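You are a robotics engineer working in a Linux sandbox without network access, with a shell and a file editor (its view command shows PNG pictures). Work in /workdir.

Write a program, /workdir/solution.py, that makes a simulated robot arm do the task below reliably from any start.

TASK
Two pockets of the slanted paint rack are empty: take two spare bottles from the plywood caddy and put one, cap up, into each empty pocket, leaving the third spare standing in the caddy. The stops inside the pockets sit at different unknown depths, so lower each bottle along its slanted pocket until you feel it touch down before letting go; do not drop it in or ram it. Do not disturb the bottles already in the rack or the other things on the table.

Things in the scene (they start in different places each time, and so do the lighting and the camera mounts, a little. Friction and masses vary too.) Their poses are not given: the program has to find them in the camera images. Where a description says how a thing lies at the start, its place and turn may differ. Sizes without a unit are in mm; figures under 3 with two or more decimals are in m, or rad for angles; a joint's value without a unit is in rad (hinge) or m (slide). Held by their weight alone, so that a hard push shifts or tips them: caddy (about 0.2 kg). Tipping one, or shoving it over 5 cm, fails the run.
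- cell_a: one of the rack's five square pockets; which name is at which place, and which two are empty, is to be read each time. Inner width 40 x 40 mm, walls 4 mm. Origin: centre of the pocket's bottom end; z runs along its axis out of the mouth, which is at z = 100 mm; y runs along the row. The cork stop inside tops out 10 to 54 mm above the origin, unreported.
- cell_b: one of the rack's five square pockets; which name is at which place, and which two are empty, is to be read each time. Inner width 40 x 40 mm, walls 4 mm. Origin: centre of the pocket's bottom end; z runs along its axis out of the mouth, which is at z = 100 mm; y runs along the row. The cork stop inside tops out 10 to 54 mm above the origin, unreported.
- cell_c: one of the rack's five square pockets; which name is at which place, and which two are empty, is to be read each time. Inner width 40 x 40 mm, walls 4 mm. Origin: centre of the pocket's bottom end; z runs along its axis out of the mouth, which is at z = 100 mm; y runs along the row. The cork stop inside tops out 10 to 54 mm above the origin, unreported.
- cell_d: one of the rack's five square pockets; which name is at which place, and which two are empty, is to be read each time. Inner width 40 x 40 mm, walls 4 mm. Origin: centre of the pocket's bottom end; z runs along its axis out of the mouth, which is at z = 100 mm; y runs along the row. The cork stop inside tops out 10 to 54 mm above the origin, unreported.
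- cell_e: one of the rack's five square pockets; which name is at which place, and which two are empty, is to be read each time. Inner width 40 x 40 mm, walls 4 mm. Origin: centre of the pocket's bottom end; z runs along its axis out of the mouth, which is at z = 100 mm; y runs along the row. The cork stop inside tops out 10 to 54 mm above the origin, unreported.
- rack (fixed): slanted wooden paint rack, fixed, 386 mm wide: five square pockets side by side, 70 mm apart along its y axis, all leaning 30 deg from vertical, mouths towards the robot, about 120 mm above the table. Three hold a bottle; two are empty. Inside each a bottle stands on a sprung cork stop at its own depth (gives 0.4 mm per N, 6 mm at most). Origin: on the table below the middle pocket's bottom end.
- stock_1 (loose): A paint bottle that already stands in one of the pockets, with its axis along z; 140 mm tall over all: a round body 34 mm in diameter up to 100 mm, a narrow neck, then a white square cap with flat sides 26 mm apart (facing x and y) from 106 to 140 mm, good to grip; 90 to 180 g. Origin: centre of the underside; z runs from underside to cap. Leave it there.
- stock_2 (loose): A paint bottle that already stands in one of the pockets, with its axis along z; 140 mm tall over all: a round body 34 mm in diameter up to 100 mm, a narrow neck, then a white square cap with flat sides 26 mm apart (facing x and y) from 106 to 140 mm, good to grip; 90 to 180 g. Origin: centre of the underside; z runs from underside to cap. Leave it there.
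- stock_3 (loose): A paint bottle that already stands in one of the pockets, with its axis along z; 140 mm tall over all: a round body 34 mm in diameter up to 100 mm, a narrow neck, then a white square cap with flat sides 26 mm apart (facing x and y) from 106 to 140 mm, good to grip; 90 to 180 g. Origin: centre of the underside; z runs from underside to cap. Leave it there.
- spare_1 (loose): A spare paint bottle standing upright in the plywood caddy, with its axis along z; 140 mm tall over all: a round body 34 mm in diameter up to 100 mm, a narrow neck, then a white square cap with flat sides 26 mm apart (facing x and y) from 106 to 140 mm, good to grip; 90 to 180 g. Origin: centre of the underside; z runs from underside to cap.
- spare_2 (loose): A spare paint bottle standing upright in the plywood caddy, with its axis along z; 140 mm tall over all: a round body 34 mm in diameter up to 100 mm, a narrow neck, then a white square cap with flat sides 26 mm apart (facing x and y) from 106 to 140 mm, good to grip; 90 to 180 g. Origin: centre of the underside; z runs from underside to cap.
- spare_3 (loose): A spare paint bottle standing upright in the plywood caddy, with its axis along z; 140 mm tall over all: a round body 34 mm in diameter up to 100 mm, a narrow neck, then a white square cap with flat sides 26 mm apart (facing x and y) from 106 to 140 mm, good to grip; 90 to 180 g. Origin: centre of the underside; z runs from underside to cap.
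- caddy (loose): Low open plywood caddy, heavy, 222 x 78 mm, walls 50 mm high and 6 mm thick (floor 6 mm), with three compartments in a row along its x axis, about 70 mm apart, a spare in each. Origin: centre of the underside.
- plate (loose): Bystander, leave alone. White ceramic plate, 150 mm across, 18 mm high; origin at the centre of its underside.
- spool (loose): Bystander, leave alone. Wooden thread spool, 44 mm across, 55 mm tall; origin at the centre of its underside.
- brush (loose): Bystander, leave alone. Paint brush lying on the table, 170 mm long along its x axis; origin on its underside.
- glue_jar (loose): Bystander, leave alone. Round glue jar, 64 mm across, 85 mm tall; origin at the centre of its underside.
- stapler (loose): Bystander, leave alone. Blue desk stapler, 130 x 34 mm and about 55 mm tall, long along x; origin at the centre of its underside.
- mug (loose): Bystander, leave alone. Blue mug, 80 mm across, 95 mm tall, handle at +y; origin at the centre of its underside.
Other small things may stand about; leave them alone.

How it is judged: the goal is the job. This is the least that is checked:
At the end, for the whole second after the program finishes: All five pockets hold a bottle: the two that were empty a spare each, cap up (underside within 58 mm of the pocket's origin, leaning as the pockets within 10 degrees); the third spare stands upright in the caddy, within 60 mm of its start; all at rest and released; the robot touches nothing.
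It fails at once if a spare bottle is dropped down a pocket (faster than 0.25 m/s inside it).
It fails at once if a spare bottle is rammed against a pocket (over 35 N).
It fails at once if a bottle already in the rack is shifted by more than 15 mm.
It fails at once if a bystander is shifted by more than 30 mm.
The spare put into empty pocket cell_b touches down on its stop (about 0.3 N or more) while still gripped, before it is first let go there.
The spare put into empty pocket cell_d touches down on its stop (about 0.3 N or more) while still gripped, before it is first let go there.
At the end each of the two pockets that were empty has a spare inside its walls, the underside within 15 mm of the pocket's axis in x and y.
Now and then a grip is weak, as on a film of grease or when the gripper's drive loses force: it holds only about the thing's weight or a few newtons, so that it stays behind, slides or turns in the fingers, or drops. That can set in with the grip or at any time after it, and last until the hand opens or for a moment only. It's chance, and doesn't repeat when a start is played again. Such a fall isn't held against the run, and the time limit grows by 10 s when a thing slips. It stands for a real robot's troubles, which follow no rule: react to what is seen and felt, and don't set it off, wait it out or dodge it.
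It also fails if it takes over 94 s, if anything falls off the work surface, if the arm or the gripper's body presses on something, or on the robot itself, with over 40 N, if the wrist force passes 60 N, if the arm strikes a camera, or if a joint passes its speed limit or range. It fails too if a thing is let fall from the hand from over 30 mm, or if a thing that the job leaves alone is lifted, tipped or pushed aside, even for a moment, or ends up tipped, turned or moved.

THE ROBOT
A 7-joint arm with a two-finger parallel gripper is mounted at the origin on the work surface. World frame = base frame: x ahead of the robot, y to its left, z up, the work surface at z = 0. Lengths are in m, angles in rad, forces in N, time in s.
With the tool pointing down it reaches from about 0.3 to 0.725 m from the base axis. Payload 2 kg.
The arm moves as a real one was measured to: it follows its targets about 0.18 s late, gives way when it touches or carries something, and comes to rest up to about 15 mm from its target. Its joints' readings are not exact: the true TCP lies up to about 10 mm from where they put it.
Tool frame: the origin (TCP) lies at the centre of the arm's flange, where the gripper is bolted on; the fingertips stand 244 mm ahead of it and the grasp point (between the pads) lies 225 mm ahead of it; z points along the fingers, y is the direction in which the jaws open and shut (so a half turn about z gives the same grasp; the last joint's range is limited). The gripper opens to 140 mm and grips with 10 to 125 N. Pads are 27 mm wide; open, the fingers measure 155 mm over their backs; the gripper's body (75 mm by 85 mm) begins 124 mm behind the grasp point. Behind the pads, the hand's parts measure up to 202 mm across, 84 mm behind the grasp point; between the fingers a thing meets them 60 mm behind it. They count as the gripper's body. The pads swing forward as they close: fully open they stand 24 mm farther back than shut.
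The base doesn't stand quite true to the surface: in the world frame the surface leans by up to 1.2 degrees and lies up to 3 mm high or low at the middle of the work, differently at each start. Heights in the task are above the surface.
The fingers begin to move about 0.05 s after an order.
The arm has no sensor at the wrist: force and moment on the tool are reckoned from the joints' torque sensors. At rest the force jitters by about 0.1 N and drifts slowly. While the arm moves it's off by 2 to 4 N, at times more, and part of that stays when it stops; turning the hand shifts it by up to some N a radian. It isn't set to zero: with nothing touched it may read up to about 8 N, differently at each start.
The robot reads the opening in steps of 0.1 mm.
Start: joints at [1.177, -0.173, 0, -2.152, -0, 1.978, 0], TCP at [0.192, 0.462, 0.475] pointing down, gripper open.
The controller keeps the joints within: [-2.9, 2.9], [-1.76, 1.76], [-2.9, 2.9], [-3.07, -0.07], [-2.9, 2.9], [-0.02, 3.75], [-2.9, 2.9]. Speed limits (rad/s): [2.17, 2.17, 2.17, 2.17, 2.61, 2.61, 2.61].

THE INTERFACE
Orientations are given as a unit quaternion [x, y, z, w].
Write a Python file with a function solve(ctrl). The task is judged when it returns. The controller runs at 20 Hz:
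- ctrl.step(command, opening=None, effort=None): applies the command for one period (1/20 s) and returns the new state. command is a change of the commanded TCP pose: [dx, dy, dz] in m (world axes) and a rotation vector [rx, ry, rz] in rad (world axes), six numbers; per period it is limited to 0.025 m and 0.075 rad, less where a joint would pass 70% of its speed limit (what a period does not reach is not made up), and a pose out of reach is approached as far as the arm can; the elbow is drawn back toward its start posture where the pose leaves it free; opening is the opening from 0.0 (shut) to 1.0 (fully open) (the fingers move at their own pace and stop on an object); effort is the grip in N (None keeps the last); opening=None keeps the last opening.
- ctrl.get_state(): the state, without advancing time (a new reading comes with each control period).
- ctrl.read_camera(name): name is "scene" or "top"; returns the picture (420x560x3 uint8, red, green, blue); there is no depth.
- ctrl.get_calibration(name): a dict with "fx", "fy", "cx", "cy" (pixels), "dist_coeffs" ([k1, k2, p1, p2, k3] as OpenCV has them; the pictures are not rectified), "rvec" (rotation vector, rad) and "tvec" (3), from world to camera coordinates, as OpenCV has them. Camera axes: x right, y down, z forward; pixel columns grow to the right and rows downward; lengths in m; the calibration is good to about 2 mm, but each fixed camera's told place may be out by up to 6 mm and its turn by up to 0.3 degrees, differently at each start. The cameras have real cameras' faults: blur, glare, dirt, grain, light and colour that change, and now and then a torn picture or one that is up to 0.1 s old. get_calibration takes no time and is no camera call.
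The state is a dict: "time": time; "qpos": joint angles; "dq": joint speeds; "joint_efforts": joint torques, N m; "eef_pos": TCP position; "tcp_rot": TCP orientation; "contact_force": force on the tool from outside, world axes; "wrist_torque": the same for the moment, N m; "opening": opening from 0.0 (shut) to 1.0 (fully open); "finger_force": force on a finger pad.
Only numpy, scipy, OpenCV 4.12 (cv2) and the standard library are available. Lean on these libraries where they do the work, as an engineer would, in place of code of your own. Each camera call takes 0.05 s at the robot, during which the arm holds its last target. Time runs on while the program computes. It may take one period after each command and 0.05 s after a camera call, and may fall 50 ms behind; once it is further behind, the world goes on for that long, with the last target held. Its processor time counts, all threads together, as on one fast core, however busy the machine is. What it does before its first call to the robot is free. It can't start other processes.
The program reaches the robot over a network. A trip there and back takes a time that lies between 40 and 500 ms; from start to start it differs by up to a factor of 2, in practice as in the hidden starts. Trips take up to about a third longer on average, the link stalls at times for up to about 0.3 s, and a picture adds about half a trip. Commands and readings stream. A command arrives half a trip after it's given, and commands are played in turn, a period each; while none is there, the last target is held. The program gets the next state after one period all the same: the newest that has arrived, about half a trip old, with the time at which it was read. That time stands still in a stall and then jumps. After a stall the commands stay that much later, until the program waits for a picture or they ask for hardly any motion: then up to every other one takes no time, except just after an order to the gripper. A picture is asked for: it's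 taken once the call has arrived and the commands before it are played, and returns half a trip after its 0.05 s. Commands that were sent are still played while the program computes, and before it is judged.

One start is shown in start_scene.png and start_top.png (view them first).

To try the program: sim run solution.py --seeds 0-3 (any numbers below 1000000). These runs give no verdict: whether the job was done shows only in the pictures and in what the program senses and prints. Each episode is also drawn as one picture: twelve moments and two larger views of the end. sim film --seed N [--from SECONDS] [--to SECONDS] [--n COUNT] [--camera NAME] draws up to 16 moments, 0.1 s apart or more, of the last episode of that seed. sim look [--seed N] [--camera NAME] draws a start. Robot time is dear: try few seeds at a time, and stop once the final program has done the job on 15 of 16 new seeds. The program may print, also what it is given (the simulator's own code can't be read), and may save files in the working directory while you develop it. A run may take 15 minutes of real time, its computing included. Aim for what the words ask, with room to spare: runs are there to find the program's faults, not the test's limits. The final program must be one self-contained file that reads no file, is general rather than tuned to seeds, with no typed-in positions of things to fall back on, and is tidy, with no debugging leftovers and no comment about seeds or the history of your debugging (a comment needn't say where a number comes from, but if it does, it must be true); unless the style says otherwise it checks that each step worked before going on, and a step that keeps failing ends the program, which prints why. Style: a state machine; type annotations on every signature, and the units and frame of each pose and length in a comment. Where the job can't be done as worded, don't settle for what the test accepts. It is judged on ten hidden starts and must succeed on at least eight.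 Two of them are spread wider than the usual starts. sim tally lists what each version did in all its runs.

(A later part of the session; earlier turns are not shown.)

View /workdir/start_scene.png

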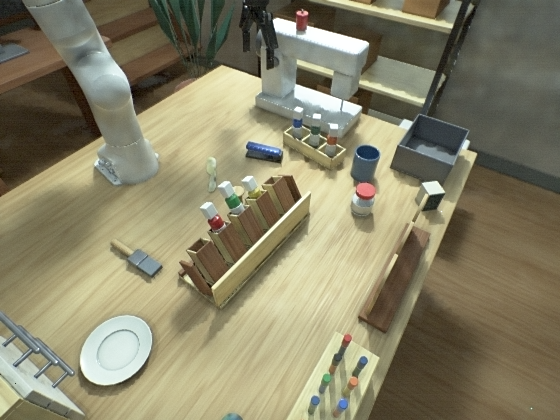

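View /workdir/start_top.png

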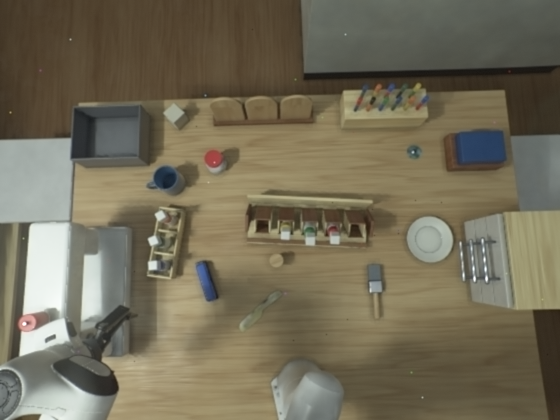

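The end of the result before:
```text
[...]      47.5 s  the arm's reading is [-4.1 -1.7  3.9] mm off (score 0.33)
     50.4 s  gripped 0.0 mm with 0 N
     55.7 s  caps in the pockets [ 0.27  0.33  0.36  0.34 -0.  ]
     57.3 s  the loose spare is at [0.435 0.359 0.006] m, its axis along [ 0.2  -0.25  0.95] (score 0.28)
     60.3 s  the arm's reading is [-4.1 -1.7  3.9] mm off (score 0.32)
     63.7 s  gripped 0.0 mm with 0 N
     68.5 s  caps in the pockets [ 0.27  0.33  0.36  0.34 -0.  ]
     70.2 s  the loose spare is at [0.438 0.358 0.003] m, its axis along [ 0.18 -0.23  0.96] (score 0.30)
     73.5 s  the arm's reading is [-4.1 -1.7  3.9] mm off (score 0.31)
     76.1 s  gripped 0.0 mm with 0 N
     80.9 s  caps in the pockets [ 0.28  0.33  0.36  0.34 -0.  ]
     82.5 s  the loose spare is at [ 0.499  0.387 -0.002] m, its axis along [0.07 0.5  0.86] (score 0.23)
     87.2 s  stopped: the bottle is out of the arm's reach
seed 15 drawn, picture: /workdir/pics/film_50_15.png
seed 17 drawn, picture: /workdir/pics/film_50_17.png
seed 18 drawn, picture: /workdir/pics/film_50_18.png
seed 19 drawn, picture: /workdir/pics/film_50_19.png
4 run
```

```bash
cd /workdir && wc -l solution.py && sed -n 1,620p solution.py
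```

```bash
cd /workdir && sed -n 620,1250p solution.py | head -c 29000
```

```bash
cd /workdir && sim tally; ls . dev pics | head -120
```

```text
1314 solution.py
"""Fill the two empty pockets of the slanted paint rack with spares from the caddy.

Things are found by fitting wire models to the edges in both cameras' pictures. The cameras
also see the fingers and the held bottle, which cancels the errors of the arm's readings and
of the cameras' told places. The stop in a pocket is found by touch.

Units: m, rad, N and s, unless a comment says px. Frames:
  world   the robot's base: x ahead, y left, z up
  tool    the flange: z along the fingers, y the way the jaws move
  bottle  centre of the underside: z towards the cap
  rack    on the table below the middle pocket: x away from the robot, y along the row
  pocket  centre of its bottom end: z out of the mouth, y along the row
  caddy   centre of the underside: x along the row
"""
from __future__ import annotations

import itertools
from collections import deque
from dataclasses import dataclass
from enum import Enum, auto
from typing import Any, Callable, Iterable, Sequence

import cv2
import numpy as np
from scipy.ndimage import uniform_filter1d
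from scipy.optimize import minimize
from scipy.spatial.transform import Rotation

Array = np.ndarray
Wire = np.ndarray  # shape (2, n, 3): points on a model's edges (m) and unit tangents there
Span = Sequence[float]  # least and greatest value
EX, EY, EZ = np.eye(3)

# Bottle (m, bottle frame).
BODY_RADIUS = 0.017
BODY_TOP = 0.100
BODY_MIDDLE = 0.065
LABEL = (0.026, 0.0705)  # heights of the white label's two borders
CAP_HALF = 0.013
CAP_SPAN = (0.106, 0.140)
GRIP_HEIGHT = 0.128  # where the grasp point goes

# Rack (m, pocket frame, unless noted).
LEAN = np.radians(30.0)
POCKET_PITCH = 0.070
POCKET_INNER, POCKET_OUTER = 0.020, 0.024  # half widths
MOUTH = 0.100
MOUTH_HEIGHT = 0.120  # above the table
STOP_SPAN = (0.004, 0.054)  # top of the stop, from deepest and pressed down to highest

# Caddy (m, caddy frame).
CADDY_HALF = (0.111, 0.039)
CADDY_WALL, CADDY_HEIGHT = 0.006, 0.050
COMPARTMENTS = (-0.072, 0.0, 0.072)  # x of their centres

# Hand (m, tool frame).
GRASP_POINT = 0.225
FINGERTIP = 0.244
PAD_SWING = 0.024  # how far back the pads stand when fully open
PAD_WIDTH, PAD_THICKNESS = 0.027, 0.0075
FULL_OPENING = 0.140
PICK_OPENING = 0.064
RELEASE_OPENING = 0.052

# Arm (m).
SHOULDER_HEIGHT = 0.333
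LEAST_SPAN = 0.215  # from shoulder to wrist, with the elbow nearly at its limit

# Motion and touch.
TIME_LIMIT = 94.0  # s
PERIOD = 0.05  # s
LAG_STEPS = 6  # periods from a command to the reading that shows it
GRIP_FORCE = 70.0  # N
TURN_SPEED = 0.9  # rad/s
TOUCH_FORCE = 4.5  # N: may be a touch, or the force reading's error
SEATED_FORCE = 9.0  # N: surely a touch
RIM_TOUCH = 0.104  # m, pocket z at which a bottle is seen when it is felt on the rim
CARRY_HEIGHT = 0.175  # m, world z of a carried bottle's underside: above the other spares
CLEAR_HEIGHT = 0.265  # m, world z of the empty hand's grasp point: above the rack's bottles
LANE = -0.170  # m, rack x of the path along the front of the rack


class StepFailed(Exception):
    """A step cannot be done; the message says why."""


# --------------------------------------------------------------------------- geometry
@dataclass(frozen=True)
class Pose:
    """A frame in its parent frame: rotation matrix and origin (m)."""

    rot: Array
    pos: Array

    def __matmul__(self, other: Pose) -> Pose:
        return Pose(self.rot @ other.rot, self.apply(other.pos))

    def apply(self, points: Array) -> Array:
        """Points (m) from this frame into the parent frame."""
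        return np.asarray(points) @ self.rot.T + self.pos

    def inverse(self) -> Pose:
        return Pose(self.rot.T, -self.rot.T @ self.pos)

    def shifted(self, shift: Array) -> Pose:
        """The same frame, moved by shift (m, parent frame)."""
        return Pose(self.rot, self.pos + shift)

    def at_height(self, z: float) -> Pose:
        """The same frame with its origin at z (m, parent frame)."""
        return self.shifted((z - self.pos[2]) * EZ)


def turn(rotvec: Array) -> Array:
    """Rotation matrix of a rotation vector (rad)."""
    return cv2.Rodrigues(np.asarray(rotvec, float))[0]


def turn_between(start: Array, end: Array) -> Array:
    """Rotation vector (rad, parent frame) from one rotation matrix to another."""
    return Rotation.from_matrix(end @ start.T).as_rotvec()


def pose(x: float = 0.0, y: float = 0.0, z: float = 0.0, yaw: float = 0.0) -> Pose:
    """A level frame (m, rad, parent frame)."""
    return Pose(turn(yaw * EZ), np.array([x, y, z], float))


def nudge(frame: Pose, shift: Array, rotvec: Array, pivot: float) -> Pose:
    """Shift (m) and turn (rad) a frame along its own axes, about its own z = pivot (m)."""
    return frame @ pose(z=pivot) @ Pose(turn(rotvec), np.asarray(shift)) @ pose(z=-pivot)


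def unit(vector: Array) -> Array:
    return vector / np.linalg.norm(vector)


def grid(*axes: Sequence[float]) -> Array:
    """All combinations of the given values, one per row."""
    return np.stack(np.meshgrid(*axes, indexing="ij"), -1).reshape(-1, len(axes))


def around(reach: float, step: float) -> Array:
    """Values from -reach to reach."""
    return np.linspace(-reach, reach, 2 * round(reach / step) + 1)


FLIP = np.diag([1.0, -1.0, -1.0])  # tool axes in the frame of a bottle gripped end on
GRASP = pose(z=GRASP_POINT)  # grasp point in the tool frame


# --------------------------------------------------------------------------- wire models
@dataclass(frozen=True)
class Box:
    frame: Pose  # its centre, in the model's frame
    half: Array  # half sizes (m)


def box(frame: Pose, x: Span, y: Span, z: Span) -> Box:
    """The box that fills the given spans (m) of a frame."""
    low, high = np.sort([x, y, z]).T
    return Box(frame @ pose(*(low + high) / 2), (high - low) / 2)


def place(frame: Pose, wire: Wire) -> Wire:
    """A wire from a frame into that frame's parent."""
    return np.stack([frame.apply(wire[0]), wire[1] @ frame.rot.T])


def join(wires: Iterable[Wire]) -> Wire:
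    return np.concatenate(list(wires), axis=1)


def segment(start: Array, end: Array, step: float) -> Wire:
    """A straight edge, with a point about every step (m)."""
    count = max(1, round(np.linalg.norm(end - start) / step))
    points = start + (np.arange(count)[:, None] + 0.5) / count * (end - start)
    return np.stack([points, np.tile(unit(end - start), (count, 1))])


def rectangle(half_x: float, half_y: float, z: float, step: float) -> Wire:
    """A rectangle centred on the z axis (m)."""
    corners = np.array([(-1, -1, 1), (1, -1, 1), (1, 1, 1), (-1, 1, 1)]) * (half_x, half_y, z)
    return join(segment(corners[i - 1], corners[i], step) for i in range(4))


def box_edges(solid: Box, step: float, outline_from: Array | None = None) -> Wire:
    """All edges of a box, or only its outline as seen from a point (m, model's frame)."""
    edges = []
    for axis, signs in itertools.product(range(3), itertools.product((-1, 1), repeat=2)):
        if outline_from is not None:
            eye = solid.frame.inverse().apply(outline_from)
            facing = np.delete(eye, axis) * signs > np.delete(solid.half, axis)
            if facing.sum() != 1:
                continue
        start, end = (np.insert(signs, axis, side) * solid.half for side in (-1, 1))
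        edges.append(segment(start, end, step))
    return place(solid.frame, join(edges))


def visible(wire: Wire, eye: Array, solids: Iterable[Box]) -> Wire:
    """The part of a wire that no solid hides from the eye (m, all in one frame)."""
    keep = np.ones(wire.shape[1], bool)
    for solid in solids:
        into = solid.frame.inverse()
        start = into.apply(wire[0])
        ray = into.apply(eye) - start + 1e-12
        half = solid.half - 0.0002
        near, far = np.sort([(-half - start) / ray, (half - start) / ray], axis=0)
        keep &= np.maximum(near.max(1), 0.0) > far.min(1)
    return wire[:, keep]


POCKETS = [  # rack frame
    Pose(turn(-LEAN * EY), np.array([0.0, i * POCKET_PITCH, MOUTH_HEIGHT - MOUTH * np.cos(LEAN)]))
    for i in range(-2, 3)
]
POCKET_SOLIDS = [  # m, rack frame
    box(p, (-POCKET_OUTER, POCKET_OUTER), (-POCKET_OUTER, POCKET_OUTER), (-0.004, MOUTH))
    for p in POCKETS
]
RACK_BOARDS = [  # m, rack frame; sizes measured in the pictures
    box(pose(), (0.040, 0.048), (-0.193, 0.193), (0.008, 0.097)),  # back
    box(POCKETS[2], (-0.022, 0.028), (0.182, 0.193), (-0.010, 0.088)),  # left cheek
    box(POCKETS[2], (-0.022, 0.028), (-0.193, -0.182), (-0.010, 0.088)),  # right cheek
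    box(pose(), (-0.088, 0.052), (-0.193, 0.193), (0.0, 0.008)),  # base
    box(pose(), (-0.088, -0.078), (-0.193, 0.193), (0.008, 0.024)),  # front lip
]
CAP = box(pose(), (-CAP_HALF, CAP_HALF), (-CAP_HALF, CAP_HALF), CAP_SPAN)  # bottle frame


def rack_wire(eye: Array, step: float = 0.005) -> Wire:
    """The rack's edges as seen from the eye (m, rack frame); the pockets weigh most."""
    mouth = rectangle(POCKET_INNER, POCKET_INNER, MOUTH, step)
    edges = [place(p, mouth) for p in POCKETS]
    edges += [box_edges(solid, step) for solid in POCKET_SOLIDS]
    edges += [box_edges(solid, 4 * step) for solid in RACK_BOARDS]
    return visible(join(edges), eye, POCKET_SOLIDS + RACK_BOARDS)


def caddy_rim(step: float) -> Wire:
    """The top edges of the caddy's walls (m, caddy frame)."""
    inner = CADDY_HALF[1] - CADDY_WALL
    openings = [place(pose(x), rectangle(inner, inner, CADDY_HEIGHT, step)) for x in COMPARTMENTS]
    return join(openings + [rectangle(*CADDY_HALF, CADDY_HEIGHT, step)])


def caddy_wire(eye: Array) -> Wire:
    """The caddy's edges as seen from the eye (m, caddy frame)."""
    half_x, half_y = CADDY_HALF
    solid = box(pose(), (-half_x, half_x), (-half_y, half_y), (0.0, CADDY_HEIGHT))
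    return visible(join([caddy_rim(0.008), box_edges(solid, 0.016)]), eye, [solid])


def body_wire(eye: Array, span: Span, step: float = 0.003) -> Wire:
    """Outline, label borders and bottom rim of a bottle's body within a span (m, bottle frame)."""
    facing = np.arctan2(eye[1], eye[0])
    side = BODY_RADIUS * np.array([-np.sin(facing), np.cos(facing), 0.0])
    edges = [segment(s + span[0] * EZ, s + span[1] * EZ, step) for s in (side, -side)]
    angles = facing + around(1.3, step / BODY_RADIUS)
    radial = np.c_[np.cos(angles), np.sin(angles), np.zeros_like(angles)]
    for z in (0.0, *LABEL):
        if span[0] <= z <= span[1]:
            edges.append(np.stack([BODY_RADIUS * radial + z * EZ, np.cross(EZ, radial)]))
    return join(edges)


def cap_wire(eye: Array) -> Wire:
    """The cap's edges as seen from the eye (m, bottle frame)."""
    return visible(box_edges(CAP, 0.003), eye, [CAP])


def spare_wire(eye: Array) -> Wire:
    """What shows of a bottle above the caddy's walls (m, bottle frame)."""
    return join([cap_wire(eye), visible(body_wire(eye, (0.06, BODY_TOP)), eye, [CAP])])


def held_wire(eye: Array) -> Wire:
    """What shows of a bottle below the fingers, which hide more end on (m, bottle frame)."""
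    return body_wire(eye, (0.0, 0.088 if np.hypot(*eye[:2]) > 0.7 * eye[2] else 0.072))


def whole_wire(eye: Array) -> Wire:
    """A bottle that is in full view (m, bottle frame)."""
    return join([cap_wire(eye), visible(body_wire(eye, (0.0, BODY_TOP)), eye, [CAP])])


def finger_wire(eye: Array, opening: float) -> Wire:
    """Outline of the pads' front ends at an opening (m, tool frame)."""
    tip = FINGERTIP - PAD_SWING * (opening / FULL_OPENING) ** 2
    across = np.array([opening / 2, opening / 2 + PAD_THICKNESS])
    pads = [box(pose(), (-PAD_WIDTH / 2, PAD_WIDTH / 2), side * across, (tip - 0.065, tip))
            for side in (-1, 1)]
    wire = visible(join(box_edges(pad, 0.002, eye) for pad in pads), eye, pads)
    return wire[:, wire[0, :, 2] > tip - 0.030]


Model = Callable[[Array], Wire]  # from the eye's place (m, model's frame) to the edges it sees


# --------------------------------------------------------------------------- pictures
class Camera:
    def __init__(self, name: str, calibration: dict[str, Any]) -> None:
        self.name = name
        self.rot = turn(calibration["rvec"])  # world axes to camera axes
        self.centre = -self.rot.T @ np.asarray(calibration["tvec"])  # m, world
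        self.focal = np.array([calibration["fx"], calibration["fy"]])  # px
        self.principal = np.array([calibration["cx"], calibration["cy"]])  # px
        self.distortion = np.asarray(calibration["dist_coeffs"])

    def project(self, points: Array) -> Array:
        """Pixels of points (m, world): cv2.projectPoints without its costly Jacobian."""
        k1, k2, p1, p2, k3 = self.distortion
        local = (points - self.centre) @ self.rot.T
        x, y = local[..., 0] / local[..., 2], local[..., 1] / local[..., 2]
        r2 = x * x + y * y
        scale = 1 + r2 * (k1 + r2 * (k2 + r2 * k3)) + 2 * (p1 * y + p2 * x)
        return np.stack([x * scale + p2 * r2, y * scale + p1 * r2], -1) * self.focal + self.principal


class View:
    """One camera's picture, as fields of edge strength and (doubled) edge direction."""

    ZOOM = 2
    COLOUR_GAIN = (2.5 * np.eye(3) - 0.5).astype(np.float32)  # hue counts more than shadow

    def __init__(self, camera: Camera, picture: Array) -> None:
        self.camera = camera
        level = np.log(picture.astype(np.float32) + float(0.25 * picture.mean() + 1))
        self.paleness = cv2.GaussianBlur(level.min(axis=2), (0, 0), 0.7)
        level = cv2.transform(level, self.COLOUR_GAIN)
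        level = cv2.resize(level, None, fx=self.ZOOM, fy=self.ZOOM, interpolation=cv2.INTER_CUBIC)
        level = cv2.GaussianBlur(level, (0, 0), 0.9)
        gx, gy = (cv2.Sobel(level, -1, *order, scale=self.ZOOM / 8) for order in ((1, 0), (0, 1)))
        total = np.ones((1, 3), np.float32)
        xx, xy, yy = (cv2.transform(a * b, total) for a, b in ((gx, gx), (gx, gy), (gy, gy)))
        strength = np.sqrt(xx + yy)[..., None] + 1e-6
        edges = np.dstack([xx - yy, 2 * xy]) / strength
        self.sharp = edges / (strength + 0.3)
        self.blurred = cv2.GaussianBlur(edges / (strength + 0.1), (0, 0), 1.2 * self.ZOOM)

    def wire(self, model: Model, frame: Pose) -> Wire:
        """A model's edges (m, its own frame) as this camera sees them at a pose (world)."""
        return model(frame.inverse().apply(self.camera.centre))

    def match(self, wire: Wire, blurred: bool = False, slide: Array | float = 0.0) -> Array:
        """Evidence, -1 to 1, for an edge at each point of a wire (m, world) slid by some px."""
        pixels = self.camera.project(wire[0])
        dx, dy = np.moveaxis(self.camera.project(wire[0] + 0.001 * wire[1]) - pixels, -1, 0)
        where = ((pixels + slide + 0.5) * self.ZOOM - 0.5).astype(np.float32)
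        field = cv2.remap(self.blurred if blurred else self.sharp,
                          where.reshape(-1, *where.shape[-2:]), None, cv2.INTER_LINEAR)
        field = field.reshape(where.shape)
        size = dx * dx + dy * dy + 1e-12
        return field[..., 0] * ((dy * dy - dx * dx) / size) - field[..., 1] * (2 * dx * dy / size)

    def evidence(self, model: Model, frame: Pose) -> float:
        """Mean evidence for a model at a pose (world)."""
        return self.match(place(frame, self.wire(model, frame))).mean()

    def match_shifted(self, wire: Wire, shifts: Array) -> Array:
        """Mean evidence for a small wire (m, world) at each of many shifts (m, world)."""
        centre = wire[0].mean(0)
        slides = self.camera.project(centre + shifts) - self.camera.project(centre)  # px
        cells, index = np.unique(np.round(slides @ [1, 1j]), return_inverse=True)
        return self.match(wire, slide=np.c_[cells.real, cells.imag][:, None]).mean(1)[index]

    def clutter(self, points: Array) -> float:
        """Mean edge strength at some points (m, world); bare table has little."""
        where = ((self.camera.project(points) + 0.5) * self.ZOOM - 0.5).astype(np.float32)
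        return np.linalg.norm(cv2.remap(self.sharp, where[None], None, cv2.INTER_LINEAR), axis=-1).mean()

    def stripes(self, bottle: Pose, heights: Sequence[float], shifts: Array = np.zeros((1, 3))) -> Array:
        """Evidence, up to 1, for white and paint by turns on a bottle (world) at some shifts.

        heights (m, bottle frame) name spots that should be white, painted, white and so on.
        """
        eye = bottle.inverse().apply(self.camera.centre)
        spots = bottle.apply(BODY_RADIUS * unit(eye * (1, 1, 0)) + np.outer(heights, EZ))
        where = self.camera.project(spots[:, None] + shifts).astype(np.float32)
        pale = cv2.remap(self.paleness, where, None, cv2.INTER_LINEAR)
        return np.clip((pale[0::2].min(0) - pale[1::2].max(0)) / 0.25, -1.0, 1.0)


# --------------------------------------------------------------------------- fitting
STRIPE_WEIGHT = 0.1  # of a bottle's stripes in a score, beside its edges


@dataclass(frozen=True)
class Sighting:
    frame: Pose  # m, world
    score: float  # mean edge evidence; about 0 where nothing is


def ranked(sightings: Iterable[Sighting]) -> list[Sighting]:
    return sorted(sightings, key=lambda sighting: -sighting.score)


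def best_of(sightings: Iterable[Sighting]) -> Sighting:
    return ranked(sightings)[0]


def climb(score: Callable[[Array], float], steps: Sequence[float]) -> tuple[Array, float]:
    """The maximum of a score near zero; steps are the parameters' scales."""
    count = len(steps)
    simplex = np.vstack([np.zeros(count), np.eye(count)]) - 1 / (count + 1)
    result = minimize(lambda v: -score(v * steps), np.zeros(count), method="Nelder-Mead",
                      options={"initial_simplex": simplex, "xatol": 0.04, "fatol": 1.0,
                               "maxfev": 80 * count})
    return result.x * steps, -result.fun


def refine(views: Sequence[View], model: Model, guess: Pose, steps: Sequence[float],
           pivot: float = 0.0, blurred: bool = False,
           cost: Callable[[Pose], float] = lambda frame: 0.0) -> Sighting:
    """Fit a model near a pose (world), less a cost for unlikely poses.

    steps (3 m, 3 rad, its own axes) are the scales of the search; those of 0 stay fixed.
    """
    wires = [view.wire(model, guess) for view in views]
    free = np.flatnonzero(steps)

    def moved(values: Array) -> Pose:
        change = np.zeros(6)
        change[free] = values
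        return nudge(guess, change[:3], change[3:], pivot)

    def score(values: Array) -> float:
        frame = moved(values)
        matches = [view.match(place(frame, wire), blurred).mean() for view, wire in zip(views, wires)]
        return np.mean(matches) - cost(frame)

    values, peak = climb(score, np.asarray(steps)[free])
    return Sighting(moved(values), peak)


def search(views: Sequence[View], model: Model, guesses: Iterable[Pose], shifts: Array,
           stripes: Sequence[float] = ()) -> list[Sighting]:
    """For each of some poses (world), the best of the shifts (m, world); best first.

    If a bottle's stripes (see View.stripes) are given, they count as well as the edges.
    """
    found = []
    for guess in guesses:
        scores = np.mean([view.match_shifted(place(guess, view.wire(model, guess)), shifts)
                          for view in views], axis=0)
        if stripes:
            scores += STRIPE_WEIGHT * np.mean([view.stripes(guess, stripes, shifts) for view in views], axis=0)
        found.append(Sighting(guess.shifted(shifts[scores.argmax()]), scores.max()))
    return ranked(found)


def sweep_table(view: View, wire: Wire, yaws: Array,
                allowed: Callable[[Array], Array]) -> list[Sighting]:
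    """For each yaw, the best place for a level wire (m) among the allowed ones (m, world)."""
    cell, layer_step, margin = 0.004, 0.02, 60  # m, m, cells
    xs, ys = np.arange(-0.10, 1.10, cell), np.arange(-0.85, 0.85, cell)  # m, world
    table = grid(xs, ys, [0.0]).reshape(len(xs), len(ys), 3)
    places = table[margin:-margin, margin:-margin]
    barred = ~allowed(places)
    layers = {}  # evidence for edges at 0 and at 45 degrees, from which any other follows
    for level in np.unique(np.round(wire[0, :, 2] / layer_step)):
        points = table + level * layer_step * EZ
        layers[level] = [view.match((points, tangent), blurred=True).astype(np.float32)
                         for tangent in (EX, unit(EX + EY))]
    found = []
    for yaw in yaws:
        votes = np.zeros(barred.shape, np.float32)
        for point, tangent in zip(*place(pose(yaw=yaw), wire)):
            i, j = margin + np.round(point[:2] / cell).astype(int)
            window = np.s_[i:i + votes.shape[0], j:j + votes.shape[1]]
            angle = np.float32(2 * np.arctan2(tangent[1], tangent[0]))
            straight, diagonal = layers[round(point[2] / layer_step)]
            votes += np.cos(angle) * straight[window] + np.sin(angle) * diagonal[window]
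        votes[barred] = -np.inf
        best = np.unravel_index(votes.argmax(), votes.shape)
        found.append(Sighting(pose(*places[best], yaw), votes[best] / wire.shape[1]))
    return ranked(found)


# --------------------------------------------------------------------------- finding things
SEEN = 0.13  # least scores of things that are really there
SPARE_SEEN = 0.20
HELD_SEEN = 0.33
FINGERS_SEEN = 0.35
BODY_STRIPES = (0.040, 0.013, 0.056, 0.083)  # m, bottle frame: label, paint, label, paint
UPPER_STRIPES = (0.061, 0.085, 0.123)  # m, bottle frame: label, paint, cap


def in_reach(points: Array, farthest: float) -> Array:
    """Which points (m, world) lie between the base's surroundings and a distance from it."""
    radius = np.hypot(points[..., 0], points[..., 1])
    return (radius > 0.25) & (radius < farthest)


def over_rack(rack: Pose, points: Array, margin: float) -> Array:
    """Which points (m, world) lie above the rack's base, or within a margin (m) of that."""
    x, y, _ = np.moveaxis(rack.inverse().apply(points), -1, 0)
    return (np.abs(x + 0.018) < 0.070 + margin) & (np.abs(y) < 0.193 + margin)


def over_caddy(caddy: Pose, points: Array, margin: float) -> Array:
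    """Which points (m, world) lie above the caddy, or within a margin (m) of that."""
    return np.all(np.abs(caddy.inverse().apply(points)[..., :2]) < np.add(CADDY_HALF, margin), axis=-1)


def judge_bottle(views: Sequence[View], model: Model, bottle: Pose,
                 stripes: Sequence[float]) -> Sighting:
    """Score a bottle's pose (world) by its edges and by how well its stripes show."""
    return Sighting(bottle, np.mean([view.evidence(model, bottle)
                                     + STRIPE_WEIGHT * view.stripes(bottle, stripes)[0] for view in views]))


def find_rack(views: Sequence[View]) -> Sighting:
    """The rack's pose (world). Also shifts both cameras so that they agree about it."""
    outline = rack_wire(np.array([-0.15, 0.0, 1.2]), 0.012)  # as seen from high above
    outline = outline[:, (outline[0, :, 2] > 0.07) & (np.abs(outline[1, :, 2]) < 0.7)]
    guesses = sweep_table(views[1], outline, np.radians(around(54, 3)),
                          lambda points: in_reach(points, 0.85))
    rack = best_of(refine(views, rack_wire, guess.frame, [0.006] * 3 + [0, 0, 0.03], 0.1, True)
                   for guess in guesses[:2]).frame

    apart = unit(np.cross(*(view.camera.centre - rack.pos for view in views)))
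    for blurred in (True, False, False):
        wires = [view.wire(rack_wire, rack) for view in views]

        def score(values: Array) -> float:
            frame = nudge(rack, values[:3], values[3:6], 0.1)
            tilt = 1 - frame.rot[2, 2]  # the table is nearly level
            return np.mean([view.match(place(frame.shifted(side * values[6] * apart), wire), blurred).mean()
                            for view, wire, side in zip(views, wires, (1, -1))]) - 15 * tilt

        values, peak = climb(score, [0.002] * 3 + [0.01] * 3 + [0.002])
        rack = nudge(rack, values[:3], values[3:6], 0.1)
        for view, side in zip(views, (1, -1)):
            view.camera.centre = view.camera.centre - side * values[6] * apart
    return Sighting(rack, peak)


def find_in_pocket(views: Sequence[View], pocket: Pose) -> Sighting:
    """A bottle (world) at any depth in a pocket (world), by its cap."""
    shifts = grid([-0.004, -0.002, 0.0], around(0.002, 0.002), np.arange(0.004, 0.060, 0.002))
    return search(views, cap_wire, [pocket], shifts @ pocket.rot.T)[0]


def find_spare(views: Sequence[View], caddy: Pose, x: float) -> Sighting:
    """The bottle (world) standing in the compartment at x (m, caddy frame)."""
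    guesses = [caddy @ pose(x, 0.0, CADDY_WALL, yaw) for yaw in np.radians(np.arange(-45, 45, 9))]
    shifts = grid(around(0.018, 0.002), around(0.018, 0.002), [-0.002, 0.002, 0.006])
    guess = search(views, spare_wire, guesses, shifts @ caddy.rot.T)[0]
    spare = refine(views, spare_wire, guess.frame, [0.002] * 3 + [0, 0, 0.1])
    return judge_bottle(views[:1], spare_wire, spare.frame, UPPER_STRIPES)


def fit_caddy(views: Sequence[View], guess: Pose) -> Sighting:
    """The caddy's pose (world) near a guess."""
    rough = refine(views, caddy_wire, guess, [0.005] * 3 + [0, 0, 0.03], blurred=True)
    return refine(views, caddy_wire, rough.frame, [0.002] * 3 + [0, 0, 0.01])


def find_caddy(views: Sequence[View], rack: Pose) -> Sighting:
    """The caddy's pose (world), anywhere in reach beside the rack."""
    guesses = sweep_table(views[1], caddy_rim(0.014), np.radians(np.arange(-90, 90, 4)),
                          lambda points: in_reach(points, 0.78) & ~over_rack(rack, points, 0.03))
    return best_of(fit_caddy(views, guess.frame) for guess in guesses[:4])


def find_fingers(view: View, tool: Pose, opening: float, offset: Array) -> Sighting:
    """The tool's pose (world) in one view, near its reading plus an expected offset (m, world)."""
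    guess = tool.shifted(offset)
    ray = unit(guess.apply(FINGERTIP * EZ) - view.camera.centre)
    sideways = unit(np.cross(ray, EZ))
    shifts = grid(around(0.020, 0.0005), around(0.020, 0.0005)) @ [sideways, np.cross(sideways, ray)]
    wire = place(guess, view.wire(lambda eye: finger_wire(eye, opening), guess))
    slides = view.camera.project(wire[0].mean(0) + shifts) - view.camera.project(wire[0].mean(0))
    scores = view.match(wire, slide=slides[:, None]).mean(1)
    return Sighting(guess.shifted(shifts[scores.argmax()]), scores.max())


def find_held(views: Sequence[View], guess: Pose, likely: Array, jaw_play: float) -> Sighting:
    """The held bottle's pose (world) near a guess; it may have slid or turned in the fingers.

    likely holds its axes (world) if it has not turned, jaw_play the turn (rad) about the jaws'
    axis that would be no surprise. The pictures alone leave its tilt unsure.
    """

    def cost(frame: Pose) -> float:
        tilt = likely.T @ frame.rot[:, 2]
        return 0.03 * np.log1p((tilt[0] / jaw_play) ** 2 + (tilt[1] / 0.03) ** 2)

    def polish(found: Sighting) -> Sighting:
        frame = refine(views, held_wire, found.frame, [0.0015] * 3 + [0.02, 0.02, 0], 0.04, cost=cost).frame
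        return Sighting(frame, judge_bottle(views, held_wire, frame, BODY_STRIPES).score - cost(frame))

    shifts = grid(around(0.020, 0.0025), around(0.020, 0.0025), np.arange(-0.035, 0.026, 0.0025))
    guesses = [nudge(guess, np.zeros(3), tilt, GRIP_HEIGHT)
               for tilt in grid(around(0.2, 0.1), around(0.4, 0.1), [0.0])]
    rough = search(views, held_wire, guesses, shifts @ guess.rot.T, BODY_STRIPES)
    likeliest = ranked(Sighting(found.frame, found.score - cost(found.frame)) for found in rough)
    best = polish(best_of(polish(found) for found in likeliest[:3] + rough[:2]))
    return judge_bottle(views, held_wire, best.frame, BODY_STRIPES)


def fit_cap_turn(views: Sequence[View], bottle: Pose) -> Pose:
    """A bottle's pose (world) with the turn about its axis that suits its cap best."""
    options = [bottle @ pose(yaw=yaw) for yaw in np.radians(np.arange(-45, 45, 6))]
    return search(views, cap_wire, options, grid(*[around(0.002, 0.002)] * 3))[0].frame


def find_leaning(views: Sequence[View], caddy: Pose, x: float) -> Sighting:
    """A bottle (world) leaning on a wall of the compartment at x (m, caddy frame)."""
    middle = caddy @ pose(x, 0.0, CADDY_WALL + 0.006)
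    guesses = [nudge(middle @ pose(yaw=yaw), np.zeros(3), tilt * EY, 0.02)
               for yaw, tilt in grid(np.radians(np.arange(0, 360, 22.5)), [0.35, 0.55])]
    shifts = grid(around(0.018, 0.003), around(0.018, 0.003), around(0.006, 0.003))
    found = []
    for guess in search(views, spare_wire, guesses, shifts, UPPER_STRIPES)[:3]:
        frame = refine(views, spare_wire, guess.frame, [0.002] * 3 + [0.08, 0.08, 0], 0.09).frame
        found.append(judge_bottle(views[:1], spare_wire, fit_cap_turn(views, frame), UPPER_STRIPES))
    return best_of(found)
```

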